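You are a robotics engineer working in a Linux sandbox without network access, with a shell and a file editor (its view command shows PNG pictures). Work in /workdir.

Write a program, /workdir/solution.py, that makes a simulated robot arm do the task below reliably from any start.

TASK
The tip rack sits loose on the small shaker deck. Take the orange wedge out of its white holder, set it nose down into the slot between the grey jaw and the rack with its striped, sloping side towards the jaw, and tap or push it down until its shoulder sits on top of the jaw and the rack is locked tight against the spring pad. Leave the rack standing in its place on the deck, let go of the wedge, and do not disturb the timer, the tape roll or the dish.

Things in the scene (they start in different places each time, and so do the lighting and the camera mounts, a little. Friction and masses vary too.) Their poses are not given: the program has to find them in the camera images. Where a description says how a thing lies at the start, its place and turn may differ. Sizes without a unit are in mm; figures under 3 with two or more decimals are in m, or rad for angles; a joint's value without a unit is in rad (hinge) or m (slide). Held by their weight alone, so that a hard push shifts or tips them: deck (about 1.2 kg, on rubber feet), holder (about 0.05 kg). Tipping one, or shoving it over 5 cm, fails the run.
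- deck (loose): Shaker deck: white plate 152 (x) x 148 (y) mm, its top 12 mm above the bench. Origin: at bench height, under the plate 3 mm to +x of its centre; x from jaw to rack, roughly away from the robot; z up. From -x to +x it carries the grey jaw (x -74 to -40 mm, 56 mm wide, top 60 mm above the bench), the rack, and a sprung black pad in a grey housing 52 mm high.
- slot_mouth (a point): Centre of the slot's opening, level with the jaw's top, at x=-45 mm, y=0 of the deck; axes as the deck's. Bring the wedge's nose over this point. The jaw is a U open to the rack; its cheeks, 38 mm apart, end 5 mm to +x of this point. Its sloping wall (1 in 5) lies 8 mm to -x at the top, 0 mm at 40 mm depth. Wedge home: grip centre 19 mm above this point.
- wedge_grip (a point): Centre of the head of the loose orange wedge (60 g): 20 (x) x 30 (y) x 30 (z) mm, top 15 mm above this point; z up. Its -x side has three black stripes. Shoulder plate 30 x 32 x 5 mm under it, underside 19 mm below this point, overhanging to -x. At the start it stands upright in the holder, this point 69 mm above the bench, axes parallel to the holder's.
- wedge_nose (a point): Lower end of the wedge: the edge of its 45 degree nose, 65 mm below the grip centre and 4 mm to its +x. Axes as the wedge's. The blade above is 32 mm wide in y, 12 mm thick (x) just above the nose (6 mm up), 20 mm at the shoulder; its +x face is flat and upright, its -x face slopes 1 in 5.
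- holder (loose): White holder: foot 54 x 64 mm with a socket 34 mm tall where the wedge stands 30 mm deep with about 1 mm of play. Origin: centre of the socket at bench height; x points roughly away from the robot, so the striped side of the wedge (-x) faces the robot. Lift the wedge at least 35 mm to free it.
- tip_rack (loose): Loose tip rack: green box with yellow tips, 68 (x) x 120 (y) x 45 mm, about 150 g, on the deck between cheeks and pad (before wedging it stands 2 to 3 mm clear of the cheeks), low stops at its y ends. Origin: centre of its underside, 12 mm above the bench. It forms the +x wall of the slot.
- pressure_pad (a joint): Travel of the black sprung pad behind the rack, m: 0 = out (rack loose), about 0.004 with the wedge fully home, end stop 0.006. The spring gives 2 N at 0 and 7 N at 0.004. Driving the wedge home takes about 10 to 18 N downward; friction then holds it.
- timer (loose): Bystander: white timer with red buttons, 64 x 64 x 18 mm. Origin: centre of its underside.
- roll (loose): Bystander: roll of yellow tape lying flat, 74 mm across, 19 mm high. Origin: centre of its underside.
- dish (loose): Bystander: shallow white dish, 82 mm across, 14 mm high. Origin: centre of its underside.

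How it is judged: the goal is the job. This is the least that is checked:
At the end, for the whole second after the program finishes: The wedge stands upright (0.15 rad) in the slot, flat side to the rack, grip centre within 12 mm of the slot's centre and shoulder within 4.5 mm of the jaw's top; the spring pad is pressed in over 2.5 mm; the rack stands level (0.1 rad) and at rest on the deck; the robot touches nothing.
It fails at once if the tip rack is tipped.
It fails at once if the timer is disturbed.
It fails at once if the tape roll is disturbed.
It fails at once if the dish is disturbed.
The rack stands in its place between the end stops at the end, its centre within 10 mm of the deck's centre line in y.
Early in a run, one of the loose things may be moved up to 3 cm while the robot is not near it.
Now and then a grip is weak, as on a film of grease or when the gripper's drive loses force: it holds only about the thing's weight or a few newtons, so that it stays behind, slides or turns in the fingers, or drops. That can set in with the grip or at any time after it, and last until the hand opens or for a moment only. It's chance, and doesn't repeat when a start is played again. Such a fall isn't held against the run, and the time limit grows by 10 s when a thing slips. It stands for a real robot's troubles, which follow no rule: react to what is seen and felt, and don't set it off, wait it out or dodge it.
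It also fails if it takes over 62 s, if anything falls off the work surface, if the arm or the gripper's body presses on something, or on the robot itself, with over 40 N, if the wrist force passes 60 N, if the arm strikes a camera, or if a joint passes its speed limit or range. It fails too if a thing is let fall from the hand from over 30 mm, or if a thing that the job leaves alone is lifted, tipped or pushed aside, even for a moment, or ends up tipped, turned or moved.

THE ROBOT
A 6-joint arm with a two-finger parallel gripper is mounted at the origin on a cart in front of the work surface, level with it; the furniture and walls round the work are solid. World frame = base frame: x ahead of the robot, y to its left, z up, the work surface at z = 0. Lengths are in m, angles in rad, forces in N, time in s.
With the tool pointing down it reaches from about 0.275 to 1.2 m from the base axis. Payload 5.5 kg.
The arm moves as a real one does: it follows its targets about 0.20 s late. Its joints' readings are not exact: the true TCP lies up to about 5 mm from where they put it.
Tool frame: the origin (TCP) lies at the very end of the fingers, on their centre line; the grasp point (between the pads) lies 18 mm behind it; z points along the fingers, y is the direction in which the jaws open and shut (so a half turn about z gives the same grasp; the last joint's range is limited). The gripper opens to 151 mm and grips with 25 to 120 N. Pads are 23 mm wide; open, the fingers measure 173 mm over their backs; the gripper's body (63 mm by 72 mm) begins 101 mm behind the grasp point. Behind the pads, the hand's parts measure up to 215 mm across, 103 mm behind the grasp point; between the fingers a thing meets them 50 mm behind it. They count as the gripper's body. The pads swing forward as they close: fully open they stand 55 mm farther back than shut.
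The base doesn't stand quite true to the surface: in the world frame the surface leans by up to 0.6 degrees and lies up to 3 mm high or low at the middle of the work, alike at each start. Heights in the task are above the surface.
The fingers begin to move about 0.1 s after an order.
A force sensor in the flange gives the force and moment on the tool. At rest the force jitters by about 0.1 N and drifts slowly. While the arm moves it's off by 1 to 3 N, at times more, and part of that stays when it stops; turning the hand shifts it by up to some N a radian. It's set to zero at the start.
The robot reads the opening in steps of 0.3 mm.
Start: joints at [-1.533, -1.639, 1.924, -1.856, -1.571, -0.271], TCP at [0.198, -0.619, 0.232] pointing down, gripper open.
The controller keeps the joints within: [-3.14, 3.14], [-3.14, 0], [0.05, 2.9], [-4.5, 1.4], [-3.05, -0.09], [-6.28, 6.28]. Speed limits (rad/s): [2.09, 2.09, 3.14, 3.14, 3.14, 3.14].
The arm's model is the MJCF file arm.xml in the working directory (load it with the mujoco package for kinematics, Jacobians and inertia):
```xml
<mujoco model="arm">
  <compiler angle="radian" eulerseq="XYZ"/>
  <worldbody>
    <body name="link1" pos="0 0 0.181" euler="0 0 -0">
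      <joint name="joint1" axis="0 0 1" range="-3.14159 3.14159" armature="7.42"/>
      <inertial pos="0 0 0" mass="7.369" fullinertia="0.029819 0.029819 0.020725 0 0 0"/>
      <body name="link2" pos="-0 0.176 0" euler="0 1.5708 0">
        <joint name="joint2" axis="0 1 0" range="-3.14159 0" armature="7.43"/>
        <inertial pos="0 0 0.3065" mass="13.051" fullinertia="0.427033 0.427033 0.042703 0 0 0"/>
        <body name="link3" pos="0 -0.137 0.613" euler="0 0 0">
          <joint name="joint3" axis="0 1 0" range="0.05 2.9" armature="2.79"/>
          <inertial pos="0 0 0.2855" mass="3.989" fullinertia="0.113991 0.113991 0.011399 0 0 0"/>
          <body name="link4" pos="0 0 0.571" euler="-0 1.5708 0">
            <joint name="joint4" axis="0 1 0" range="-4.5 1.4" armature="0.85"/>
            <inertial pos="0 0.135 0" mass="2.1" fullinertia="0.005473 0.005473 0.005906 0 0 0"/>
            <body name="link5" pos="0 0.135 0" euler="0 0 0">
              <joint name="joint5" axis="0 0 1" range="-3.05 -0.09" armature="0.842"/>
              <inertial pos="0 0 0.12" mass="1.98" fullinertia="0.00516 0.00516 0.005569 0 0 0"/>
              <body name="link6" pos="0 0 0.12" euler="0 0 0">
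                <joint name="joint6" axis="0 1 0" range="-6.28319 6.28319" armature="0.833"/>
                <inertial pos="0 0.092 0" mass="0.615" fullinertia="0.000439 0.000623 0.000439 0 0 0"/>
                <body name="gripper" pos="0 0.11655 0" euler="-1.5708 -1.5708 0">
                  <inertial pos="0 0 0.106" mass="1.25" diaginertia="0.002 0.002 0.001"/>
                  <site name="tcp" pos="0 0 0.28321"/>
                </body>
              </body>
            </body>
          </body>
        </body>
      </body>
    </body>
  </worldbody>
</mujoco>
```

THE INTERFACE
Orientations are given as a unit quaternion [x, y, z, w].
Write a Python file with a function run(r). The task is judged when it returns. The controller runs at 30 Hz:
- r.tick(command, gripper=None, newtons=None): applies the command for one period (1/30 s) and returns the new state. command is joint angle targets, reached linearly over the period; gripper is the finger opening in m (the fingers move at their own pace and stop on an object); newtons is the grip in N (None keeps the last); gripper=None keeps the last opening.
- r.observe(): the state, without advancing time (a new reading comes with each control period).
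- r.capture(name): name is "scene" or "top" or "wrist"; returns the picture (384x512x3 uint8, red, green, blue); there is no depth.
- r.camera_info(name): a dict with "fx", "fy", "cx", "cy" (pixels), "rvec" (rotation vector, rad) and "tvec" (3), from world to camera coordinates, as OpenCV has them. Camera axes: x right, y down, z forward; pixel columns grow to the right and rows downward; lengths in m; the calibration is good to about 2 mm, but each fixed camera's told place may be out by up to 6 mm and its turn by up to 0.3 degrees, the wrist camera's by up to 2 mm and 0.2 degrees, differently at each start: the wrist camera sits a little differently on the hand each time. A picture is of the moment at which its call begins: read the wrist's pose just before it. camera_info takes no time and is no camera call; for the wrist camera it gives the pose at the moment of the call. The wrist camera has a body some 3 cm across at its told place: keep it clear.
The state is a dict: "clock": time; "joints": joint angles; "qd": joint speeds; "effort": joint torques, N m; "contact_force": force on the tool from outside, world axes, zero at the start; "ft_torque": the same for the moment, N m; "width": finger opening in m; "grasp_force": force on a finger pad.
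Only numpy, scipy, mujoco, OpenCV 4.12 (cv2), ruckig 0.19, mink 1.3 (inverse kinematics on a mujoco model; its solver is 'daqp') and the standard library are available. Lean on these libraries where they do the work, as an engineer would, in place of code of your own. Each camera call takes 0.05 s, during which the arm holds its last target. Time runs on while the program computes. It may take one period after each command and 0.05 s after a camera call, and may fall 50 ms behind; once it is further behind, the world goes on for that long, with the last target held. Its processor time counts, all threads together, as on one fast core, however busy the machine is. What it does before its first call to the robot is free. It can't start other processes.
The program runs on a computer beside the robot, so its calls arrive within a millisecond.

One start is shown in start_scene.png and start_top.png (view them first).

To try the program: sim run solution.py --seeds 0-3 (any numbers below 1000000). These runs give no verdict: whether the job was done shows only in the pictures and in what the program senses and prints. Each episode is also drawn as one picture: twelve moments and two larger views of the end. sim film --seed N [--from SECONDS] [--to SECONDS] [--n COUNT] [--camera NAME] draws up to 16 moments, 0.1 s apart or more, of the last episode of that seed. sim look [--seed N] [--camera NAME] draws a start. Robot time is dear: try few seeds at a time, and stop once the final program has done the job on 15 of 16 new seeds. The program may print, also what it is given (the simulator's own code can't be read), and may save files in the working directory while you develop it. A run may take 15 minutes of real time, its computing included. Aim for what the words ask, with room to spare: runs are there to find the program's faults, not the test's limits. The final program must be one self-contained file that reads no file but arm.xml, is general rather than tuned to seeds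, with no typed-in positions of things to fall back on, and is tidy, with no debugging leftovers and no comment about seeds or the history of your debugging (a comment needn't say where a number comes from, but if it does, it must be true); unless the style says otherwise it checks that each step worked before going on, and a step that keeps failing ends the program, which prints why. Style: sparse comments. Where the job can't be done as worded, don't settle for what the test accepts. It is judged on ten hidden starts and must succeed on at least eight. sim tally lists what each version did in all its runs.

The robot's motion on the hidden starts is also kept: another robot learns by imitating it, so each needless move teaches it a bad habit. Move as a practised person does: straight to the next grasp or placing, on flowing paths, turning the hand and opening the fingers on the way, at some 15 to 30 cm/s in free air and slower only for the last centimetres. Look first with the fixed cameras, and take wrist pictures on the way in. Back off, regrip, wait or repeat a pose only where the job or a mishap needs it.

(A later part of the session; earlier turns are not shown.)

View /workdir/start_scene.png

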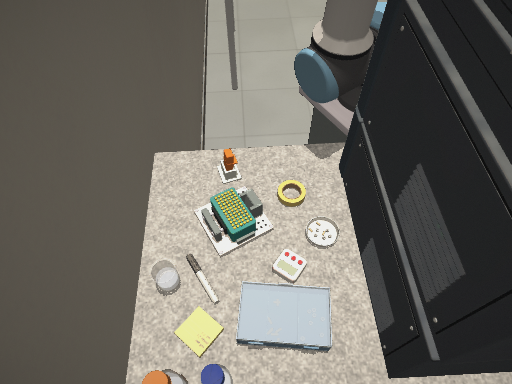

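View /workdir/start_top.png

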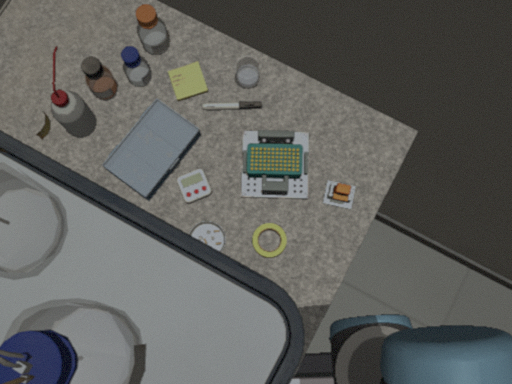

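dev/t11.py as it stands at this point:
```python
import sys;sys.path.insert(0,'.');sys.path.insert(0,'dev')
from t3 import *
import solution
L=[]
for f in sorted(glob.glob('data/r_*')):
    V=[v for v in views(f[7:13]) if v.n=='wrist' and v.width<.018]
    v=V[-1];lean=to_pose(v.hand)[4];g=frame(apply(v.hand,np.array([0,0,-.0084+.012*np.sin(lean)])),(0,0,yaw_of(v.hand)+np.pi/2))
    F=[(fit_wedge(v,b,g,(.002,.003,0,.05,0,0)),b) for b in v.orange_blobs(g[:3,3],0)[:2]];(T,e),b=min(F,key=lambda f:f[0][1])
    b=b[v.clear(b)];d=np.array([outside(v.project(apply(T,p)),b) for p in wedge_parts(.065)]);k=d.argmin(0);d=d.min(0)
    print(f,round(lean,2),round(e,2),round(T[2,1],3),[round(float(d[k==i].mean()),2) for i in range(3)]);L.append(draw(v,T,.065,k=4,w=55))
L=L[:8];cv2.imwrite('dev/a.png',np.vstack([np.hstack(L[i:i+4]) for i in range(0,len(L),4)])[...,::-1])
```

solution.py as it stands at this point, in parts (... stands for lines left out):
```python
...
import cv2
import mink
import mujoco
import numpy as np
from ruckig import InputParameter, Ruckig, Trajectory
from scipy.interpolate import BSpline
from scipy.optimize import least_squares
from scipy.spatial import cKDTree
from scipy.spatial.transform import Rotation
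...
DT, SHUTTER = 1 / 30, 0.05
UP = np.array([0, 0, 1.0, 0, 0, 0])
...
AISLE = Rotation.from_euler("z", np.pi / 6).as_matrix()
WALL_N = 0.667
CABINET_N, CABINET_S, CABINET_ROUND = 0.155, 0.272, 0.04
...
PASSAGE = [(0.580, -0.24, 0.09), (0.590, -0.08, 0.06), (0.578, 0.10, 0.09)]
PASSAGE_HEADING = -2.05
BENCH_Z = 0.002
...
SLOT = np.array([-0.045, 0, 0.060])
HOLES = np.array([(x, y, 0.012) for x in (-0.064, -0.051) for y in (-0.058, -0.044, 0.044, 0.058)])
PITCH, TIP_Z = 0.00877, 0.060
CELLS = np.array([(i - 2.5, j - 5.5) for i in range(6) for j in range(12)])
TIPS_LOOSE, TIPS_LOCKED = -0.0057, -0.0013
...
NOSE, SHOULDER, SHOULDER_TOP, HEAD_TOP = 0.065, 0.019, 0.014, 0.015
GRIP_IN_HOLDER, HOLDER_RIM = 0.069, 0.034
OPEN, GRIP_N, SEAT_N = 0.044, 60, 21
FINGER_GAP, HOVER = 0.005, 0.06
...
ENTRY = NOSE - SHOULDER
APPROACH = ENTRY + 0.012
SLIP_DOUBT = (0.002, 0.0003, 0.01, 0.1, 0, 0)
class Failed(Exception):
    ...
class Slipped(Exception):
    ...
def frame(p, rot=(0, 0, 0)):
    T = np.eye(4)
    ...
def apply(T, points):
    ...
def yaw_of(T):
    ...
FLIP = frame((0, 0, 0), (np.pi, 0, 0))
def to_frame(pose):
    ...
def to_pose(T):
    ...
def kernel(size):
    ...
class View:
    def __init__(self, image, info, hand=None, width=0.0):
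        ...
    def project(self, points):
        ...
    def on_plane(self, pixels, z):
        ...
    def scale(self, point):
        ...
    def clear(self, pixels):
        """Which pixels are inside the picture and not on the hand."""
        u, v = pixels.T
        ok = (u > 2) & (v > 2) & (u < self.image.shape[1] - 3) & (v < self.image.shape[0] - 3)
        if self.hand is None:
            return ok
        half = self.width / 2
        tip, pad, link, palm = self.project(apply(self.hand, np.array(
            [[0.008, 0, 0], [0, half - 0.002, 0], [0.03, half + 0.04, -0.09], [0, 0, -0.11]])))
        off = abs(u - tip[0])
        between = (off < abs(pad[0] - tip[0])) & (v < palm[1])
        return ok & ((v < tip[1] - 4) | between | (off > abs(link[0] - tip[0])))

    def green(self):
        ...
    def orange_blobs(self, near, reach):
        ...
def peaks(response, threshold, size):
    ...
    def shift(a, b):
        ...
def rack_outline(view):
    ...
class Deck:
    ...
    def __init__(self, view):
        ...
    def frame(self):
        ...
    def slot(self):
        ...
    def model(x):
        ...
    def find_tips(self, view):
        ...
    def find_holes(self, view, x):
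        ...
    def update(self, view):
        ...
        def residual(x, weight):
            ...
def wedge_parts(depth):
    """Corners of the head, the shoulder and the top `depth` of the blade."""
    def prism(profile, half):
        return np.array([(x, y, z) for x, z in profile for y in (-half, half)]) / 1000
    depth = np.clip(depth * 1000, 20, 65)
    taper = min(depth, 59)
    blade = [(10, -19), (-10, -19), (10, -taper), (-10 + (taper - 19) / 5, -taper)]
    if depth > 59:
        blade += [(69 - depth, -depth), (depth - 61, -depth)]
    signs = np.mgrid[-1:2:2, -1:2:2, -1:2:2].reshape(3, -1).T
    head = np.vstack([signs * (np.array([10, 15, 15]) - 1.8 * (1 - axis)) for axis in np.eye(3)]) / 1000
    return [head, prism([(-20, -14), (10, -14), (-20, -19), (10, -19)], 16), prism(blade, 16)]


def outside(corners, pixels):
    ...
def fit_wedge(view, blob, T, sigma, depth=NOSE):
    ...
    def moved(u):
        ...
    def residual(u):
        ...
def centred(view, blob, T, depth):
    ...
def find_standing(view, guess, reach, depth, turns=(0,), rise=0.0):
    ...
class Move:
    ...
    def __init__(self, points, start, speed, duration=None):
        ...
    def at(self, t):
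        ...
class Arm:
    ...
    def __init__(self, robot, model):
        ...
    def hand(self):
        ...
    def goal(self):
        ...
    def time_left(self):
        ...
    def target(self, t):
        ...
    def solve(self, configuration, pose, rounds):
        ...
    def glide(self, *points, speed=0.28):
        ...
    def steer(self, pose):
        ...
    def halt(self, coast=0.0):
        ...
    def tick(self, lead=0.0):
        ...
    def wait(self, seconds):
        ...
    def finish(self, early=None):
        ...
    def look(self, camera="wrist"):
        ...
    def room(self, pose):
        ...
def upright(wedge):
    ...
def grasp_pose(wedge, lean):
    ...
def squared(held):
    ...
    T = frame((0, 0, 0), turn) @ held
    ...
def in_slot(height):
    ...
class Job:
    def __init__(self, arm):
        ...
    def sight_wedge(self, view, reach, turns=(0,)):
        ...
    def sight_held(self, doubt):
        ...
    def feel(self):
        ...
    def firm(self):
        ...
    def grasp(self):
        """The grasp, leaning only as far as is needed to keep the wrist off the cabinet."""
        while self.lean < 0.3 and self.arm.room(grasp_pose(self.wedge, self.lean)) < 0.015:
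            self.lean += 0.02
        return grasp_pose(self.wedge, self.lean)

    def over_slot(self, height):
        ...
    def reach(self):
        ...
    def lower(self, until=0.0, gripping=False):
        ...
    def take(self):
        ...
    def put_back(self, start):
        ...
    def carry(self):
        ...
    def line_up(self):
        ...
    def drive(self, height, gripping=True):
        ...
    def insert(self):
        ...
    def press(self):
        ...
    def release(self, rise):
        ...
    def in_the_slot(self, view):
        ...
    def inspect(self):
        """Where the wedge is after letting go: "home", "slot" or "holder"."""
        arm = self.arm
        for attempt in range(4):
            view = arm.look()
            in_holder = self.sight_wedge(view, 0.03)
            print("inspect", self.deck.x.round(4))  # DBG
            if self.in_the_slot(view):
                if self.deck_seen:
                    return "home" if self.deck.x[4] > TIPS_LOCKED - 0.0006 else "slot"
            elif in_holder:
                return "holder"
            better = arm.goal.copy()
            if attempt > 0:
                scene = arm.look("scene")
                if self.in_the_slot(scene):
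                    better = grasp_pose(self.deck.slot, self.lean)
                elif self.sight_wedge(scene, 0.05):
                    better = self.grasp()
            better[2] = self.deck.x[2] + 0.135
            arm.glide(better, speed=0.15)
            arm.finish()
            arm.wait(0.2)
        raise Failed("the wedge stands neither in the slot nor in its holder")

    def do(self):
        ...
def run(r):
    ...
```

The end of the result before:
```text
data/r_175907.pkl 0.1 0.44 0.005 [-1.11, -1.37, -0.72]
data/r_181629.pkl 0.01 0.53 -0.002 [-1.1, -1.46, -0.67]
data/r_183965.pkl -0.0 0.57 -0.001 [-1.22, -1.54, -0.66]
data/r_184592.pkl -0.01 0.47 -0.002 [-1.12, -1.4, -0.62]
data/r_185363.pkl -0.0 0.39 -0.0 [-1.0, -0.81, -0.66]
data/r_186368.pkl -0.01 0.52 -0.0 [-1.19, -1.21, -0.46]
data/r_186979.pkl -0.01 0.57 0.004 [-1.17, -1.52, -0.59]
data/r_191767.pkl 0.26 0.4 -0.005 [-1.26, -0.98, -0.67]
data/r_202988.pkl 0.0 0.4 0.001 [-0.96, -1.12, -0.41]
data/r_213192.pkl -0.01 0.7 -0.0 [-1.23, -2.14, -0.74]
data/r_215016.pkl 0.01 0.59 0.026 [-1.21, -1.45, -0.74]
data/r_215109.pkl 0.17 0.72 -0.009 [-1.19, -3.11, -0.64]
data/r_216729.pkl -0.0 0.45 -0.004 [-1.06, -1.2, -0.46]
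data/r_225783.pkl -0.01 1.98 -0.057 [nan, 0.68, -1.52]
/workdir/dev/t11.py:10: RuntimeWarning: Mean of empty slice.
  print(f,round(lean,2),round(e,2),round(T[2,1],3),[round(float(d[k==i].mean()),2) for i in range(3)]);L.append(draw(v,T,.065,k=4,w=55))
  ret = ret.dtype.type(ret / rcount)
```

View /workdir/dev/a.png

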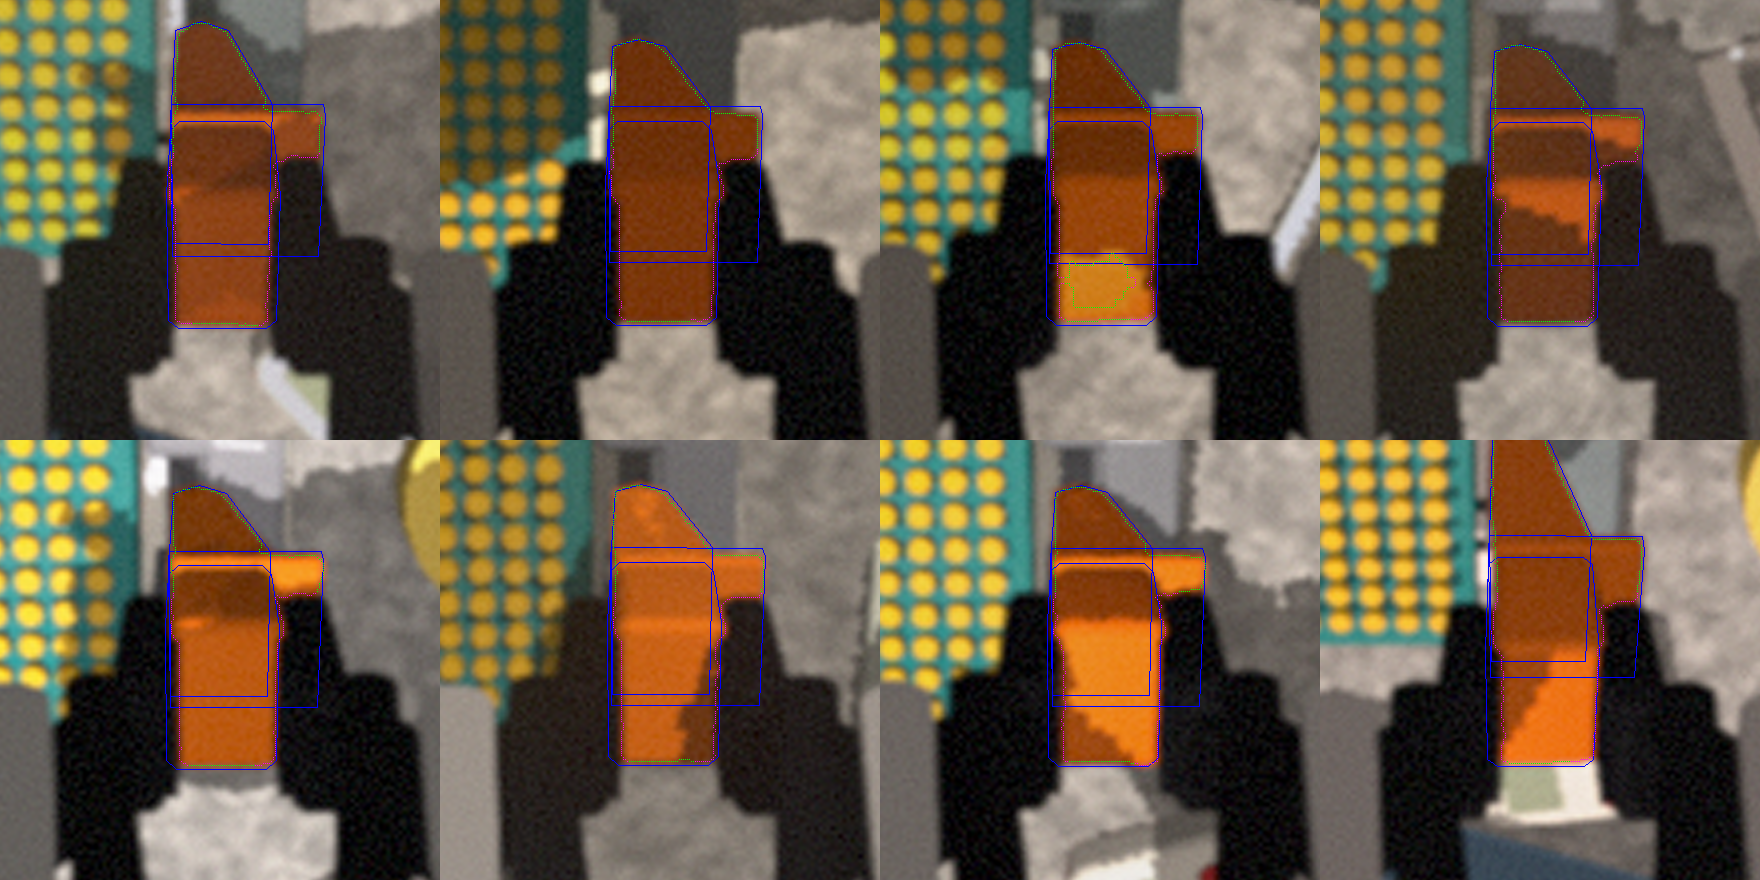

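```bash
cd /workdir; python - <<'E'
s=open('solution.py').read()
s=s.replace("prism([(-20, -14), (10, -14), (-20, -19), (10, -19)], 16)","prism([(-19.7, -14), (10, -14), (-19.7, -18.5), (10, -18.5)], 15.4)").replace("- 1.8 * (1 - axis)","- 2.2 * (1 - axis)")
s=s.replace("tip[1] - 4","tip[1] - 7").replace("half - 0.002, 0]","half - 0.003, 0]")
s=s.replace('"""Corners of the head, the shoulder and the top `depth` of the blade."""','"""Corners of the head, the shoulder and the blade down to `depth`, allowing for rounded edges."""')
s=s.replace('''                elif self.sight_wedge(scene, 0.05):
                    better = self.grasp()
''','''                elif self.sight_wedge(scene, 0.05):
                    better = self.grasp()
                else:
                    break
''').replace('the wedge stands neither in the slot nor in its holder','the wedge stands neither in the slot nor in its holder; it has probably fallen over')
s=s.replace('''            self.lean += 0.02
''','''            self.lean += 0.02
''')
open('solution.py','w').write(s)
E
python dev/t11.py 2>/dev/null; cp solution.py dev/debug_version.py; sed -i '/# DBG$/d' solution.py; cat solution.py
```

```text
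data/r_175907.pkl 0.1 0.27 0.004 [-0.84, -0.86, -0.78]
data/r_181629.pkl 0.01 0.36 -0.005 [-0.85, -1.0, -0.73]
data/r_183965.pkl -0.0 0.38 -0.004 [-0.96, -1.04, -0.72]
data/r_184592.pkl -0.01 0.33 -0.005 [-0.94, -0.84, -0.69]
data/r_185363.pkl -0.0 0.32 -0.003 [-0.59, -0.29, -0.78]
data/r_186368.pkl -0.01 0.39 -0.003 [-0.95, -0.76, -0.54]
data/r_186979.pkl -0.01 0.33 0.002 [-0.88, -0.57, -0.66]
data/r_191767.pkl 0.26 0.43 -0.005 [-0.61, -0.55, -0.73]
data/r_202988.pkl 0.0 0.3 -0.002 [-0.76, -0.65, -0.47]
data/r_213192.pkl -0.01 0.41 -0.003 [-0.92, -1.01, -0.79]
data/r_215016.pkl 0.01 0.42 0.023 [-0.86, -0.94, -0.84]
data/r_215109.pkl 0.17 0.3 -0.011 [-1.0, -1.18, -0.63]
data/r_216729.pkl -0.0 0.3 -0.005 [-0.82, -0.78, -0.53]
data/r_225783.pkl -0.01 1.97 -0.061 [nan, 1.16, -1.19]
"""Take the wedge out of its holder and drive it home between the jaw and the tip rack."""
import cv2
import mink
import mujoco
import numpy as np
from ruckig import InputParameter, Ruckig, Trajectory
from scipy.interpolate import BSpline
from scipy.optimize import least_squares
from scipy.spatial import cKDTree
from scipy.spatial.transform import Rotation

cv2.setNumThreads(1)
DT, SHUTTER = 1 / 30, 0.05
UP = np.array([0, 0, 1.0, 0, 0, 0])

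# The room, in aisle axes: n towards the wall, s along it. A tall cabinet faces the wall.
AISLE = Rotation.from_euler("z", np.pi / 6).as_matrix()
WALL_N = 0.667
CABINET_N, CABINET_S, CABINET_ROUND = 0.155, 0.272, 0.04
# The elbow clears the cabinet only while the hand passes low and near the wall: n, s, z.
PASSAGE = [(0.580, -0.24, 0.09), (0.590, -0.08, 0.06), (0.578, 0.10, 0.09)]
PASSAGE_HEADING = -2.05
BENCH_Z = 0.002

# Deck frame.
SLOT = np.array([-0.045, 0, 0.060])
HOLES = np.array([(x, y, 0.012) for x in (-0.064, -0.051) for y in (-0.058, -0.044, 0.044, 0.058)])
PITCH, TIP_Z = 0.00877, 0.060
CELLS = np.array([(i - 2.5, j - 5.5) for i in range(6) for j in range(12)])
TIPS_LOOSE, TIPS_LOCKED = -0.0057, -0.0013

# Wedge, from its grip centre.
NOSE, SHOULDER, SHOULDER_TOP, HEAD_TOP = 0.065, 0.019, 0.014, 0.015
GRIP_IN_HOLDER, HOLDER_RIM = 0.069, 0.034

OPEN, GRIP_N, SEAT_N = 0.044, 60, 21
FINGER_GAP, HOVER = 0.005, 0.06
# Heights above home: the nose level with the jaw's top, and clear of it.
ENTRY = NOSE - SHOULDER
APPROACH = ENTRY + 0.012
SLIP_DOUBT = (0.002, 0.0003, 0.01, 0.1, 0, 0)


class Failed(Exception):
    pass


class Slipped(Exception):
    pass


def frame(p, rot=(0, 0, 0)):
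    T = np.eye(4)
    T[:3, :3], T[:3, 3] = cv2.Rodrigues(np.array(rot, float))[0], p
    return T


def apply(T, points):
    return points @ T[:3, :3].T + T[:3, 3]


def yaw_of(T):
    return np.arctan2(T[1, 0], T[0, 0])


FLIP = frame((0, 0, 0), (np.pi, 0, 0))


def to_frame(pose):
    """A pose is x, y, z, heading, lean, roll of the hand, zero angles pointing down."""
    return frame(pose[:3], Rotation.from_euler("ZYX", pose[3:]).as_rotvec()) @ FLIP


def to_pose(T):
    return np.r_[T[:3, 3], Rotation.from_matrix((T @ FLIP)[:3, :3]).as_euler("ZYX")]


# ---------------------------------------------------------------- vision

def kernel(size):
    return np.ones((size, size), np.uint8)


class View:
    def __init__(self, image, info, hand=None, width=0.0):
        self.image, self.hand, self.width = image, hand, width
        R = cv2.Rodrigues(np.array(info["rvec"], float))[0]
        K = np.array([[info["fx"], 0, info["cx"]], [0, info["fy"], info["cy"]], [0, 0, 1]])
        self.P = K @ np.c_[R, info["tvec"]]
        self.eye, self.focal = -R.T @ info["tvec"], info["fx"]
        sample = image[::6, ::6].reshape(-1, 3).astype(np.float32)
        grey = sample[(sample.min(1) > 0.6 * sample.max(1)) & (sample.min(1) > 60)]
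        white = np.median(grey, 0) if len(grey) > 50 else np.ones(3)
        self.rgb = cv2.transform(image.astype(np.float32), np.diag(white.mean() / white / 255))
        self.hue, self.sat, self.val = cv2.split(cv2.cvtColor(self.rgb, cv2.COLOR_RGB2HSV))

    def project(self, points):
        h = points @ self.P[:, :3].T + self.P[:, 3]
        return h[..., :2] / h[..., 2:]

    def on_plane(self, pixels, z):
        rays = np.c_[pixels, np.ones(len(pixels))] @ np.linalg.inv(self.P[:, :3]).T
        return self.eye + rays * (z - self.eye[2]) / rays[:, 2:]

    def scale(self, point):
        return self.focal / (self.P[2, :3] @ point + self.P[2, 3])

    def clear(self, pixels):
        """Which pixels are inside the picture and not on the hand."""
        u, v = pixels.T
        ok = (u > 2) & (v > 2) & (u < self.image.shape[1] - 3) & (v < self.image.shape[0] - 3)
        if self.hand is None:
            return ok
        half = self.width / 2
        tip, pad, link, palm = self.project(apply(self.hand, np.array(
            [[0.008, 0, 0], [0, half - 0.003, 0], [0.03, half + 0.04, -0.09], [0, 0, -0.11]])))
        off = abs(u - tip[0])
        between = (off < abs(pad[0] - tip[0])) & (v < palm[1])
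        return ok & ((v < tip[1] - 7) | between | (off > abs(link[0] - tip[0])))

    def green(self):
        return (self.hue > 135) & (self.hue < 200) & (self.sat > 0.27) & (self.val > 0.12)

    def orange_blobs(self, near, reach):
        """Outlines of the orange patches that could be the wedge, nearest first."""
        scale, centre = self.scale(near), self.project(near)
        low = np.clip(centre - (reach + 0.07) * scale, 0, None).astype(int)
        high = np.clip(centre + (reach + 0.07) * scale, 0, None).astype(int)
        box = np.s_[low[1]:high[1], low[0]:high[0]]
        hue, sat, val = self.hue[box], self.sat[box], self.val[box]
        if min(hue.shape) < 8:
            return []
        chroma = self.rgb[box][..., 0] - self.rgb[box][..., 2]
        vivid = (sat > np.where(hue < 28, 0.27, 0.39)) & (val > 0.16) & (hue > 3)
        glaring = (hue < 48) & (val > 0.75 * np.percentile(val, 99.5))
        blobs = []
        # Glare shifts the orange towards the yellow of the tips and the tape, so try with and without it.
        for orange in (hue < 35, (hue < 35) | glaring):
            mask = cv2.morphologyEx(np.uint8(vivid & orange), cv2.MORPH_OPEN, kernel(3))
            # The edge lies where the colour has fallen to half, whatever grey is behind it.
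            share = chroma / (cv2.dilate(chroma * mask, kernel(5)) + 1e-3) * cv2.dilate(mask, kernel(3))
            share[cv2.erode(mask, kernel(5)) > 0] = 1
            mask = np.uint8(cv2.resize(share, None, fx=2, fy=2) > 0.5)
            for c in cv2.findContours(mask, cv2.RETR_EXTERNAL, cv2.CHAIN_APPROX_NONE)[0]:
                blob, area = c[:, 0] / 2 - 0.25 + low, cv2.contourArea(c) / (2 * scale) ** 2
                known = any(abs(len(b) - len(blob)) < 5 and abs(b.mean(0) - blob.mean(0)).max() < 0.2 for b in blobs)
                if 4e-4 < area < 3.3e-3 and not known:
                    blobs.append(blob)
        return sorted(blobs, key=lambda b: np.linalg.norm(b.mean(0) - centre))


def peaks(response, threshold, size):
    """Local maxima, to a fraction of a pixel."""
    top = (response == cv2.dilate(response, kernel(size))) & (response > threshold)
    v, u = np.array(np.nonzero(top[1:-1, 1:-1])) + 1

    def shift(a, b):
        return 0.5 * (a - b) / np.minimum(a + b - 2 * response[v, u], -1e-9)
    return np.c_[u + shift(response[v, u - 1], response[v, u + 1]),
                 v + shift(response[v - 1, u], response[v + 1, u])]


def rack_outline(view):
    mask = cv2.morphologyEx(view.green().astype(np.uint8), cv2.MORPH_OPEN, kernel(2))
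    contours = cv2.findContours(mask, cv2.RETR_EXTERNAL, cv2.CHAIN_APPROX_SIMPLE)[0]
    return max((cv2.convexHull(c) for c in contours), key=cv2.contourArea, default=None)


class Deck:
    """Deck pose and the rack's place on it, from the grid of tips and the holes in the plate."""

    def __init__(self, view):
        outline = rack_outline(view)
        if outline is None:
            raise Failed("no tip rack in the top picture")
        flat = view.on_plane(outline[:, 0], 0.05)[:, :2].astype(np.float32)
        centre, size, angle = cv2.minAreaRect(flat * 1000)
        if not 100 < max(size) < 150:
            raise Failed("the green patch in the top picture is not the size of the tip rack")
        yaw = (np.radians(angle) + (np.pi if size[0] > size[1] else np.pi / 2)) % np.pi - np.pi / 2
        # x, y, z, yaw of the deck, then x, y, yaw of the tips on the deck
        self.x = np.array([centre[0] / 1000, centre[1] / 1000, BENCH_Z, yaw, TIPS_LOOSE, 0, 0])

    @property
    def frame(self):
        return frame(self.x[:3], (0, 0, self.x[3]))

    @property
    def slot(self):
        return self.frame @ frame(SLOT)

    @staticmethod
    def model(x):
        deck = frame(x[:3], (0, 0, x[3]))
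        rack = deck @ frame((x[4], x[5], TIP_Z), (0, 0, x[6]))
        return np.vstack([apply(rack, np.c_[CELLS * PITCH, np.zeros(len(CELLS))]), apply(deck, HOLES)])

    def find_tips(self, view):
        """Numbers and pixels of the tips in sight, and the deck pose they suggest."""
        outline = rack_outline(view)
        if outline is None or cv2.contourArea(outline) < 2500:
            return None
        z = self.x[2] + TIP_Z
        u, v, w, h = cv2.boundingRect(outline)
        patch = view.rgb[v:v + h, u:u + w]
        yellow = cv2.GaussianBlur(patch[..., 0] - patch[..., 2], (0, 0), 2.0)
        pixels = peaks(yellow, 0.08, 5) + (u, v)
        col, row = np.round(pixels).astype(int).T
        pixels = pixels[view.clear(pixels) & (view.hue[row, col] > 28) & (view.sat[row, col] > 0.4)]
        if len(pixels) < 24:
            return None
        flat = view.on_plane(pixels, z)[:, :2] @ [1, 1j]
        spacing, other = cKDTree(np.c_[flat.real, flat.imag]).query(np.c_[flat.real, flat.imag], 4)
        steps = (flat[other] - flat[:, None])[abs(spacing - PITCH) < 0.15 * PITCH]
        if len(steps) < 40:
            return None
        prior = np.exp(1j * self.x[3])
        step = abs(steps).mean() * prior * np.exp(0.25j * np.angle(np.sum((steps / prior) ** 4)))
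        grid = (flat - flat.mean()) / step
        phase = np.angle([np.exp(2j * np.pi * g).sum() for g in (grid.real, grid.imag)]) / (2 * np.pi) + 0.5
        # A grid laid a row off puts that row on the green rim.
        shifts = np.mgrid[-3:3, -6:6].reshape(2, -1).T + phase
        centres = flat.mean() + step * (shifts @ [1, 1j])
        trial = centres[:, None] + step * (CELLS @ [1, 1j])
        seen = view.project(np.stack([trial.real, trial.imag, np.full(trial.shape, z)], -1)).reshape(-1, 2)
        miss, match = cKDTree(pixels).query(seen, distance_upper_bound=3)
        hit = np.isfinite(miss)
        score = (hit * 1.0 - (~hit & view.clear(seen))).reshape(trial.shape).sum(1)
        best, second = np.argsort(-score)[:2]
        if score[best] < 20 or score[best] - score[second] < 3:
            return None
        hit, match = hit.reshape(trial.shape)[best], match.reshape(trial.shape)[best]
        x = self.x.copy()
        x[3] = np.angle(step) - x[6]
        origin = centres[best] - np.exp(1j * x[3]) * (x[4] + 1j * x[5])
        x[:2] = origin.real, origin.imag
        return np.nonzero(hit)[0], pixels[match[hit]], x

    def find_holes(self, view, x):
        expected = view.project(self.model(x)[len(CELLS):])
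        grey = cv2.cvtColor(view.image, cv2.COLOR_RGB2GRAY)
        around = cv2.morphologyEx(grey, cv2.MORPH_CLOSE, kernel(7)).astype(np.float32)
        dark = cv2.GaussianBlur((around - grey) / (around + 25), (0, 0), 1.0)
        pixels = peaks(dark, 0.25, 5)
        numbers = np.nonzero(view.clear(expected))[0]
        if not len(pixels) or not len(numbers):
            return numbers[:0], pixels[:0]
        miss, match = cKDTree(pixels).query(expected[numbers])
        offset = pixels[match] - expected[numbers]
        agree = (np.linalg.norm(offset[:, None] - offset, axis=2) < 1.5) & (miss < 6)
        keep = agree[agree.sum(1).argmax()]
        keep &= keep.sum() >= 3
        return numbers[keep] + len(CELLS), pixels[match[keep]]

    def update(self, view):
        """Take in a wrist picture; true if it showed both the rack and the plate."""
        found = self.find_tips(view)
        if found is None:
            return False
        tips, tip_pixels, x = found
        holes, hole_pixels = self.find_holes(view, x)
        if not len(holes):
            return False
        numbers, pixels = np.r_[tips, holes], np.vstack([tip_pixels, hole_pixels])

        def residual(x, weight):
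            return np.r_[(view.project(self.model(x)[numbers]) - pixels).ravel(), x[6] / 0.002] * weight
        fit = least_squares(residual, x, method="lm", ftol=1e-3, args=(1,))
        weight = 1 / np.hypot(1, fit.fun / 0.5)
        self.x = least_squares(residual, fit.x, method="lm", ftol=1e-3, args=(weight,)).x
        return True


def wedge_parts(depth):
    """Corners of the head, the shoulder and the blade down to `depth`, allowing for rounded edges."""
    def prism(profile, half):
        return np.array([(x, y, z) for x, z in profile for y in (-half, half)]) / 1000
    depth = np.clip(depth * 1000, 20, 65)
    taper = min(depth, 59)
    blade = [(10, -19), (-10, -19), (10, -taper), (-10 + (taper - 19) / 5, -taper)]
    if depth > 59:
        blade += [(69 - depth, -depth), (depth - 61, -depth)]
    signs = np.mgrid[-1:2:2, -1:2:2, -1:2:2].reshape(3, -1).T
    head = np.vstack([signs * (np.array([10, 15, 15]) - 2.2 * (1 - axis)) for axis in np.eye(3)]) / 1000
    return [head, prism([(-19.7, -14), (10, -14), (-19.7, -18.5), (10, -18.5)], 15.4), prism(blade, 16)]


def outside(corners, pixels):
    """Signed distance of pixels from the convex hull of the corners."""
    corners = corners[cv2.convexHull(corners.astype(np.float32), returnPoints=False)[:, 0]]
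    edges = corners - np.concatenate([corners[-1:], corners[:-1]])
    normals = edges[:, ::-1] * (1, -1) / (np.hypot(*edges.T)[:, None] + 1e-9)
    return (pixels @ normals.T - (corners * normals).sum(1)).max(1)


def fit_wedge(view, blob, T, sigma, depth=NOSE):
    """Fit the wedge to an outline. `sigma` is the doubt in T along and about the wedge's axes;
    the blade may be hidden below `depth`."""
    pixels = blob[view.clear(blob)]
    if len(pixels) < 0.3 * len(blob):
        return T, np.inf
    pixels = pixels[::max(1, len(pixels) // 70)]
    parts, sigma = wedge_parts(depth) + wedge_parts(NOSE)[2:], np.array(sigma, float)
    basis = np.diag(sigma)[sigma > 0]

    def moved(u):
        return T @ frame(*(u @ basis).reshape(2, 3))

    def residual(u):
        pose = moved(u)
        distances = np.array([outside(view.project(apply(pose, part)), pixels) + 0.6 for part in parts])
        error = np.minimum(distances[:3].min(0), 0) + np.maximum(distances.min(0), 0)
        return np.r_[error / (1 + (error / 1.5) ** 2) ** 0.25, 2 * u]
    fit = least_squares(residual, np.zeros(len(basis)), method="lm", ftol=2e-3, max_nfev=70)
    return moved(fit.x), np.abs(fit.fun[:len(pixels)]).mean()


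def centred(view, blob, T, depth):
    """T shifted level so that its silhouette covers the blob."""
< truncated lines 334-406 >
...k.SE3.from_matrix(to_frame(pose)))
        for _ in range(rounds):
            step = mink.solve_ik(configuration, [self.task], 1.0, "daqp", damping=1e-6)
            configuration.integrate_inplace(step * min(1, 0.6 / (abs(step).max() + 1e-9)), 1.0)
        return configuration.q

    def glide(self, *points, speed=0.28):
        self.moves.append(Move(np.array([self.goal, *points]), self.time, speed))
        self.arrival = max(self.arrival, self.moves[-1].end)

    def steer(self, pose):
        """Bend the moves under way so that they end at the pose."""
        duration = float(np.clip(self.time_left - 0.2, 0.25, 0.6))
        self.moves.append(Move(np.array([self.goal, pose]), self.time, 0.2, duration))

    def halt(self, coast=0.0):
        """Stop where the hand is, or `coast` of the way on to its target, which avoids swinging back."""
        here = to_pose(self.hand)
        self.base, self.moves, self.arrival = here + coast * (self.target(self.time) - here), [], self.time

    def tick(self, lead=0.0):
        now = self.robot.observe()["clock"]
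        self.time += min(now - self.clock, DT + SHUTTER)
        self.clock = now
        self.base = self.base + sum(m.at(np.inf) for m in self.moves if m.end <= self.time)
        self.moves = [m for m in self.moves if m.end > self.time]
        joints = self.solve(self.solver, self.target(self.time + DT + lead), 2)
        self.state = self.robot.tick(joints, self.width, GRIP_N)

    def wait(self, seconds):
        for _ in range(round(seconds / DT)):
            self.tick()

    def finish(self, early=None):
        while self.moves and (early is None or self.time_left > early):
            self.tick()

    def look(self, camera="wrist"):
        if self.moves:
            # The target is held during a picture, so lead it by half of that time.
            self.tick(SHUTTER / 2)
        self.state = self.robot.observe()
        info = self.robot.camera_info(camera)
        hand = self.hand if camera == "wrist" else None
        return View(self.robot.capture(camera), info, hand, self.state["width"])

    def room(self, pose):
        """Least distance of the wrist, the hand and its camera from the wall and the cabinet."""
        self.scratch.update(self.solver.q)
        self.solve(self.scratch, pose, 7)
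        wrist = self.scratch.data.xpos[4:8]
        hand = apply(to_frame(pose), np.array([[0, 0, -0.12], [0.098, 0, -0.223]]))
        n, s, _ = (np.vstack([wrist, hand]) @ AISLE.T).T
        corner = np.hypot(np.maximum(n - CABINET_N + CABINET_ROUND, 0),
                          np.maximum(CABINET_S + CABINET_ROUND - s, 0)) - CABINET_ROUND
        return (np.minimum(corner, WALL_N - n) - (0.06, 0.06, 0.055, 0.05, 0.06, 0.02)).min()


# ---------------------------------------------------------------- the job

def upright(wedge):
    """The wedge as it stands once the pads have taken up its lean in the socket."""
    yaw = yaw_of(wedge)
    return frame(wedge[:3, 3], (0, 0, yaw)) @ frame((0.05 * wedge[2, 0], 0, 0))


def grasp_pose(wedge, lean):
    """Pads on the head's broad faces, fingertips just above the shoulder, camera on the right."""
    below = SHOULDER_TOP - FINGER_GAP - 0.012 * np.sin(lean)
    tip = apply(wedge, np.array([0, below * np.tan(lean), -below]))
    return np.r_[tip, yaw_of(wedge) - np.pi / 2, lean, 0]


def squared(held):
    """The wedge's pose in the hand once the pads have turned it flat and centred it."""
    turn = np.cross(held[:3, 0], [0, np.sign(held[1, 0]), 0])
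    T = frame((0, 0, 0), turn) @ held
    T[:3, 3] = held[:3, 3] * (1, 0, 1)
    return T


def in_slot(height):
    """Wedge pose in the slot frame, `height` above home, running just clear of the sloping wall."""
    return frame((0.0023 - 0.17 * max(height, 0), 0, SHOULDER + height))


class Job:
    def __init__(self, arm):
        self.arm, self.lean, self.deck_seen = arm, 0.0, False
        self.held = self.taken = None
        top = arm.look("top")
        self.deck = Deck(top)
        self.wedge = frame(self.deck.x[:3])
        if not (self.sight_wedge(arm.look("scene"), 0.32, (-0.5, 0.5)) or self.sight_wedge(top, 0.32, (-0.5, 0.5))):
            raise Failed("the fixed cameras do not show an upright wedge")

    def sight_wedge(self, view, reach, turns=(0,)):
        """Update the pose of the wedge in its holder; true if it was seen."""
        self.deck_seen = view.hand is not None and self.deck.update(view)
        guess = self.wedge.copy()
        guess[2, 3] = self.deck.x[2] + GRIP_IN_HOLDER
        found = find_standing(view, guess, reach, GRIP_IN_HOLDER - HOLDER_RIM, turns)
        if found is not None:
            self.wedge = upright(found)
        return found is not None

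    def sight_held(self, doubt):
        """Update how the wedge sits in the fingers, and the deck; true if the wedge was seen."""
        view = self.arm.look()
        self.feel()
        self.deck_seen = self.deck.update(view)
        last = view.hand @ self.held
        over_holder = np.linalg.norm((last - self.wedge)[:2, 3]) < 0.01
        depth = last[2, 3] - self.deck.x[2] - HOLDER_RIM if over_holder else NOSE
        fits = [fit_wedge(view, blob, view.hand @ self.taken, doubt, depth)
                for blob in view.orange_blobs(last[:3, 3], 0.0)[:2]]
        T, error = min(fits, key=lambda fit: fit[1], default=(last, np.inf))
        if error < 1.2:
            self.held = np.linalg.inv(view.hand) @ T
        return error < 1.2

    def feel(self):
        if not 0.014 < self.arm.state["width"] < 0.024:
            raise Slipped("the wedge is not between the fingers")

    def firm(self):
        return self.arm.state["grasp_force"] > 0.6 * GRIP_N

    def grasp(self):
        """The grasp, leaning only as far as is needed to keep the wrist off the cabinet."""
        while self.lean < 0.3 and self.arm.room(grasp_pose(self.wedge, self.lean)) < 0.015:
            self.lean += 0.02
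        return grasp_pose(self.wedge, self.lean)

    def over_slot(self, height):
        return to_pose(self.deck.slot @ in_slot(height) @ np.linalg.inv(self.held))

    def reach(self):
        """From the start, through the passage, to above the wedge."""
        arm = self.arm
        passage = [np.r_[np.array(p) @ AISLE, PASSAGE_HEADING, 0, 0] for p in PASSAGE]
        hover = self.grasp() + HOVER * UP
        arm.width = OPEN
        arm.glide(*passage, hover + 0.045 * UP, hover)
        arm.finish(early=1.1)
        for _ in range(3):
            if self.sight_wedge(arm.look("scene"), 0.06):
                arm.steer(self.grasp() + HOVER * UP)
            arm.finish(early=0.55)
            while arm.time_left > -0.7:
                if self.sight_wedge(arm.look(), 0.06, (0, -0.8, 0.8)):
                    arm.steer(self.grasp() + HOVER * UP)
                    arm.finish(early=0.45)
                    return
                arm.wait(2 * DT)
            arm.arrival = arm.time
        raise Failed("the wrist camera does not find the wedge")

    def lower(self, until=0.0, gripping=False):
        """Let the moves run until `until` before their end; false if a touch stopped them."""
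        arm = self.arm
        while arm.time_left > until:
            arm.tick()
            if gripping:
                self.feel()
            if arm.state["contact_force"][2] > 9:
                arm.halt()
                return False
        return True

    def take(self):
        """Come down over the head and close on it."""
        arm = self.arm
        pose = self.grasp()
        arm.glide(pose + min(HOVER, arm.goal[2] - pose[2]) * UP, pose, speed=0.12)
        while arm.time_left > 0.4 and self.lower(until=arm.time_left - 0.08):
            if self.sight_wedge(arm.look(), 0.02):
                arm.steer(self.grasp())
        self.lower()
        arm.width = 0.0
        for _ in range(15):
            arm.tick()
            if self.firm():
                break
        else:
            raise Slipped("the fingers do not close firmly")
        self.feel()
        self.held = self.taken = squared(np.linalg.inv(arm.hand) @ self.wedge)

    def put_back(self, start):
        arm = self.arm
        arm.halt(coast=0.6)
        arm.wait(0.25)
        if self.sight_held(SLIP_DOUBT):
            arm.glide(start + (self.held[2, 3] - self.taken[2, 3]) * UP, speed=0.08)
            self.lower(until=-0.15, gripping=True)
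        raise Slipped("the grip gave way while the wedge was still in its holder")

    def carry(self):
        """Lift the wedge out and bring its nose over the slot, watching it all the way."""
        arm = self.arm
        start = arm.goal
        arm.glide(start + (self.over_slot(APPROACH)[2] + 0.008 - start[2]) * UP, speed=0.2)
        self.sight_held((0.002, 0.003, 0, 0, 0, 0))
        self.taken = self.held
        crossing = False
        while arm.time_left > 0.15 or not crossing:
            arm.wait(2 * DT)
            seen = self.sight_held(SLIP_DOUBT)
            slid = self.held[2, 3] - self.taken[2, 3]
            in_socket = (arm.hand @ self.held)[2, 3] - NOSE < self.deck.x[2] + HOLDER_RIM
            if in_socket and (slid > 0.004 or not seen or not self.firm()):
                self.put_back(start)
            if crossing:
                arm.steer(self.over_slot(APPROACH))
            elif arm.target(arm.time)[2] - start[2] - slid > 0.04 or not arm.moves:
                hover = self.over_slot(APPROACH)
                arm.glide(hover + 0.008 * UP, hover)
                crossing = True
        if not (seen and self.deck_seen):
            self.line_up()

    def line_up(self):
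        """Hold the nose above the slot and measure both afresh."""
        arm = self.arm
        for _ in range(3):
            arm.glide(self.over_slot(APPROACH), speed=0.1)
            arm.finish()
            if self.sight_held((0.002, 0.003, 0.01, 0.2, 0, 0)) and self.deck_seen:
                arm.glide(self.over_slot(APPROACH), speed=0.1)
                arm.finish()
                return
        raise Failed("cannot see how the wedge lines up with the slot")

    def drive(self, height, gripping=True):
        """Lower the wedge from `height` above home until it stops; returns the height reached."""
        arm, axes = self.arm, self.deck.frame[:3, :3]
        home = self.over_slot(0)[2]
        zero, speed = arm.state["contact_force"], 0.0
        while True:
            force = axes.T @ (arm.state["contact_force"] - zero)
            actual = arm.hand[2, 3] - home
            if actual > ENTRY + 0.004 and abs(force[2]) < 4:
                zero = 0.7 * zero + 0.3 * arm.state["contact_force"]
            entering = actual > ENTRY - 0.008
            if force[2] > (8 if entering else SEAT_N if actual < 0.003 else SEAT_N + 6) or actual < -0.015:
                arm.halt()
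                return actual
            if gripping:
                self.feel()
            creep = 0.00025 * (SEAT_N + 10 - force[2])
            fastest = 0.03 if height > ENTRY - 0.004 else 0.05
            speed = min(speed + 0.3 * DT, fastest, max(creep, 4.5 * height))
            step = (in_slot(height - speed * DT) - in_slot(height))[:3, 3]
            height -= speed * DT
            # The rack's spring pushes back along x; any other side force is given way to.
            step[:2] += 0.0003 * DT * (force[:2] - np.clip(force[:2], (-10, -3), (2, 3)))
            arm.base = arm.base + np.r_[axes @ step, 0, 0, 0]
            arm.tick()

    def insert(self):
        arm = self.arm
        for _ in range(3):
            # A last look while starting down, with the hand nearly still.
            arm.glide(self.over_slot(APPROACH - 0.003), speed=0.015)
            arm.wait(4 * DT)
            self.sight_held(SLIP_DOUBT)
            arm.steer(self.over_slot(APPROACH - 0.003))
            if self.drive(APPROACH - 0.003) < ENTRY - 0.008:
                return
            print("The nose met the jaw; lining up again.")
            self.line_up()
        raise Failed("the wedge does not enter the slot")

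    def press(self):
        """Push a wedge that stands in the slot home with the shut fingertips."""
        arm = self.arm
        self.held = frame((0, 0, HEAD_TOP)) @ FLIP @ frame((0, 0, 0), (0, 0, np.pi / 2))
        above = self.over_slot(0.036)
        arm.glide(np.r_[arm.goal[:2], above[2:]], above, speed=0.15)
        arm.finish()
        arm.width = 0.0
        arm.wait(0.3)
        self.drive(0.036, gripping=False)
        arm.glide(arm.goal + 0.01 * UP)
        arm.wait(0.2)

    def release(self, rise):
        arm = self.arm
        arm.width = OPEN
        arm.wait(0.2)
        arm.glide(arm.goal + rise * UP, speed=0.2)
        arm.finish()
        while arm.state["width"] < OPEN - 0.002 and arm.time_left > -0.5:
            arm.tick()

    def in_the_slot(self, view):
        return find_standing(view, self.deck.slot @ in_slot(0.005), 0.025, SHOULDER, rise=0.01) is not None

    def inspect(self):
        """Where the wedge is after letting go: "home", "slot" or "holder"."""
        arm = self.arm
        for attempt in range(4):
            view = arm.look()
            in_holder = self.sight_wedge(view, 0.03)
            if self.in_the_slot(view):
                if self.deck_seen:
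                    return "home" if self.deck.x[4] > TIPS_LOCKED - 0.0006 else "slot"
            elif in_holder:
                return "holder"
            better = arm.goal.copy()
            if attempt > 0:
                scene = arm.look("scene")
                if self.in_the_slot(scene):
                    better = grasp_pose(self.deck.slot, self.lean)
                elif self.sight_wedge(scene, 0.05):
                    better = self.grasp()
                else:
                    break
            better[2] = self.deck.x[2] + 0.135
            arm.glide(better, speed=0.15)
            arm.finish()
            arm.wait(0.2)
        raise Failed("the wedge stands neither in the slot nor in its holder; it has probably fallen over")

    def do(self):
        self.reach()
        place = "holder"
        for _ in range(6):
            try:
                if place == "holder":
                    self.take()
                    self.carry()
                    self.insert()
                else:
                    self.press()
                self.release(0.05)
            except Slipped as reason:
                print("Slip:", reason)
                self.arm.halt(coast=0.6 if self.arm.target(self.arm.time)[2] > self.arm.hand[2, 3] else 0)
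                self.release(0.0)
            place = self.inspect()
            if place == "home":
                return
        raise Failed(f"the wedge is still not home; it stands in the {place}")


def run(r):
    arm = Arm(r, mujoco.MjModel.from_xml_path("arm.xml"))
    try:
        Job(arm).do()
        print("The wedge is home and the rack is locked.")
    except Failed as reason:
        print("Stopped:", reason)
```

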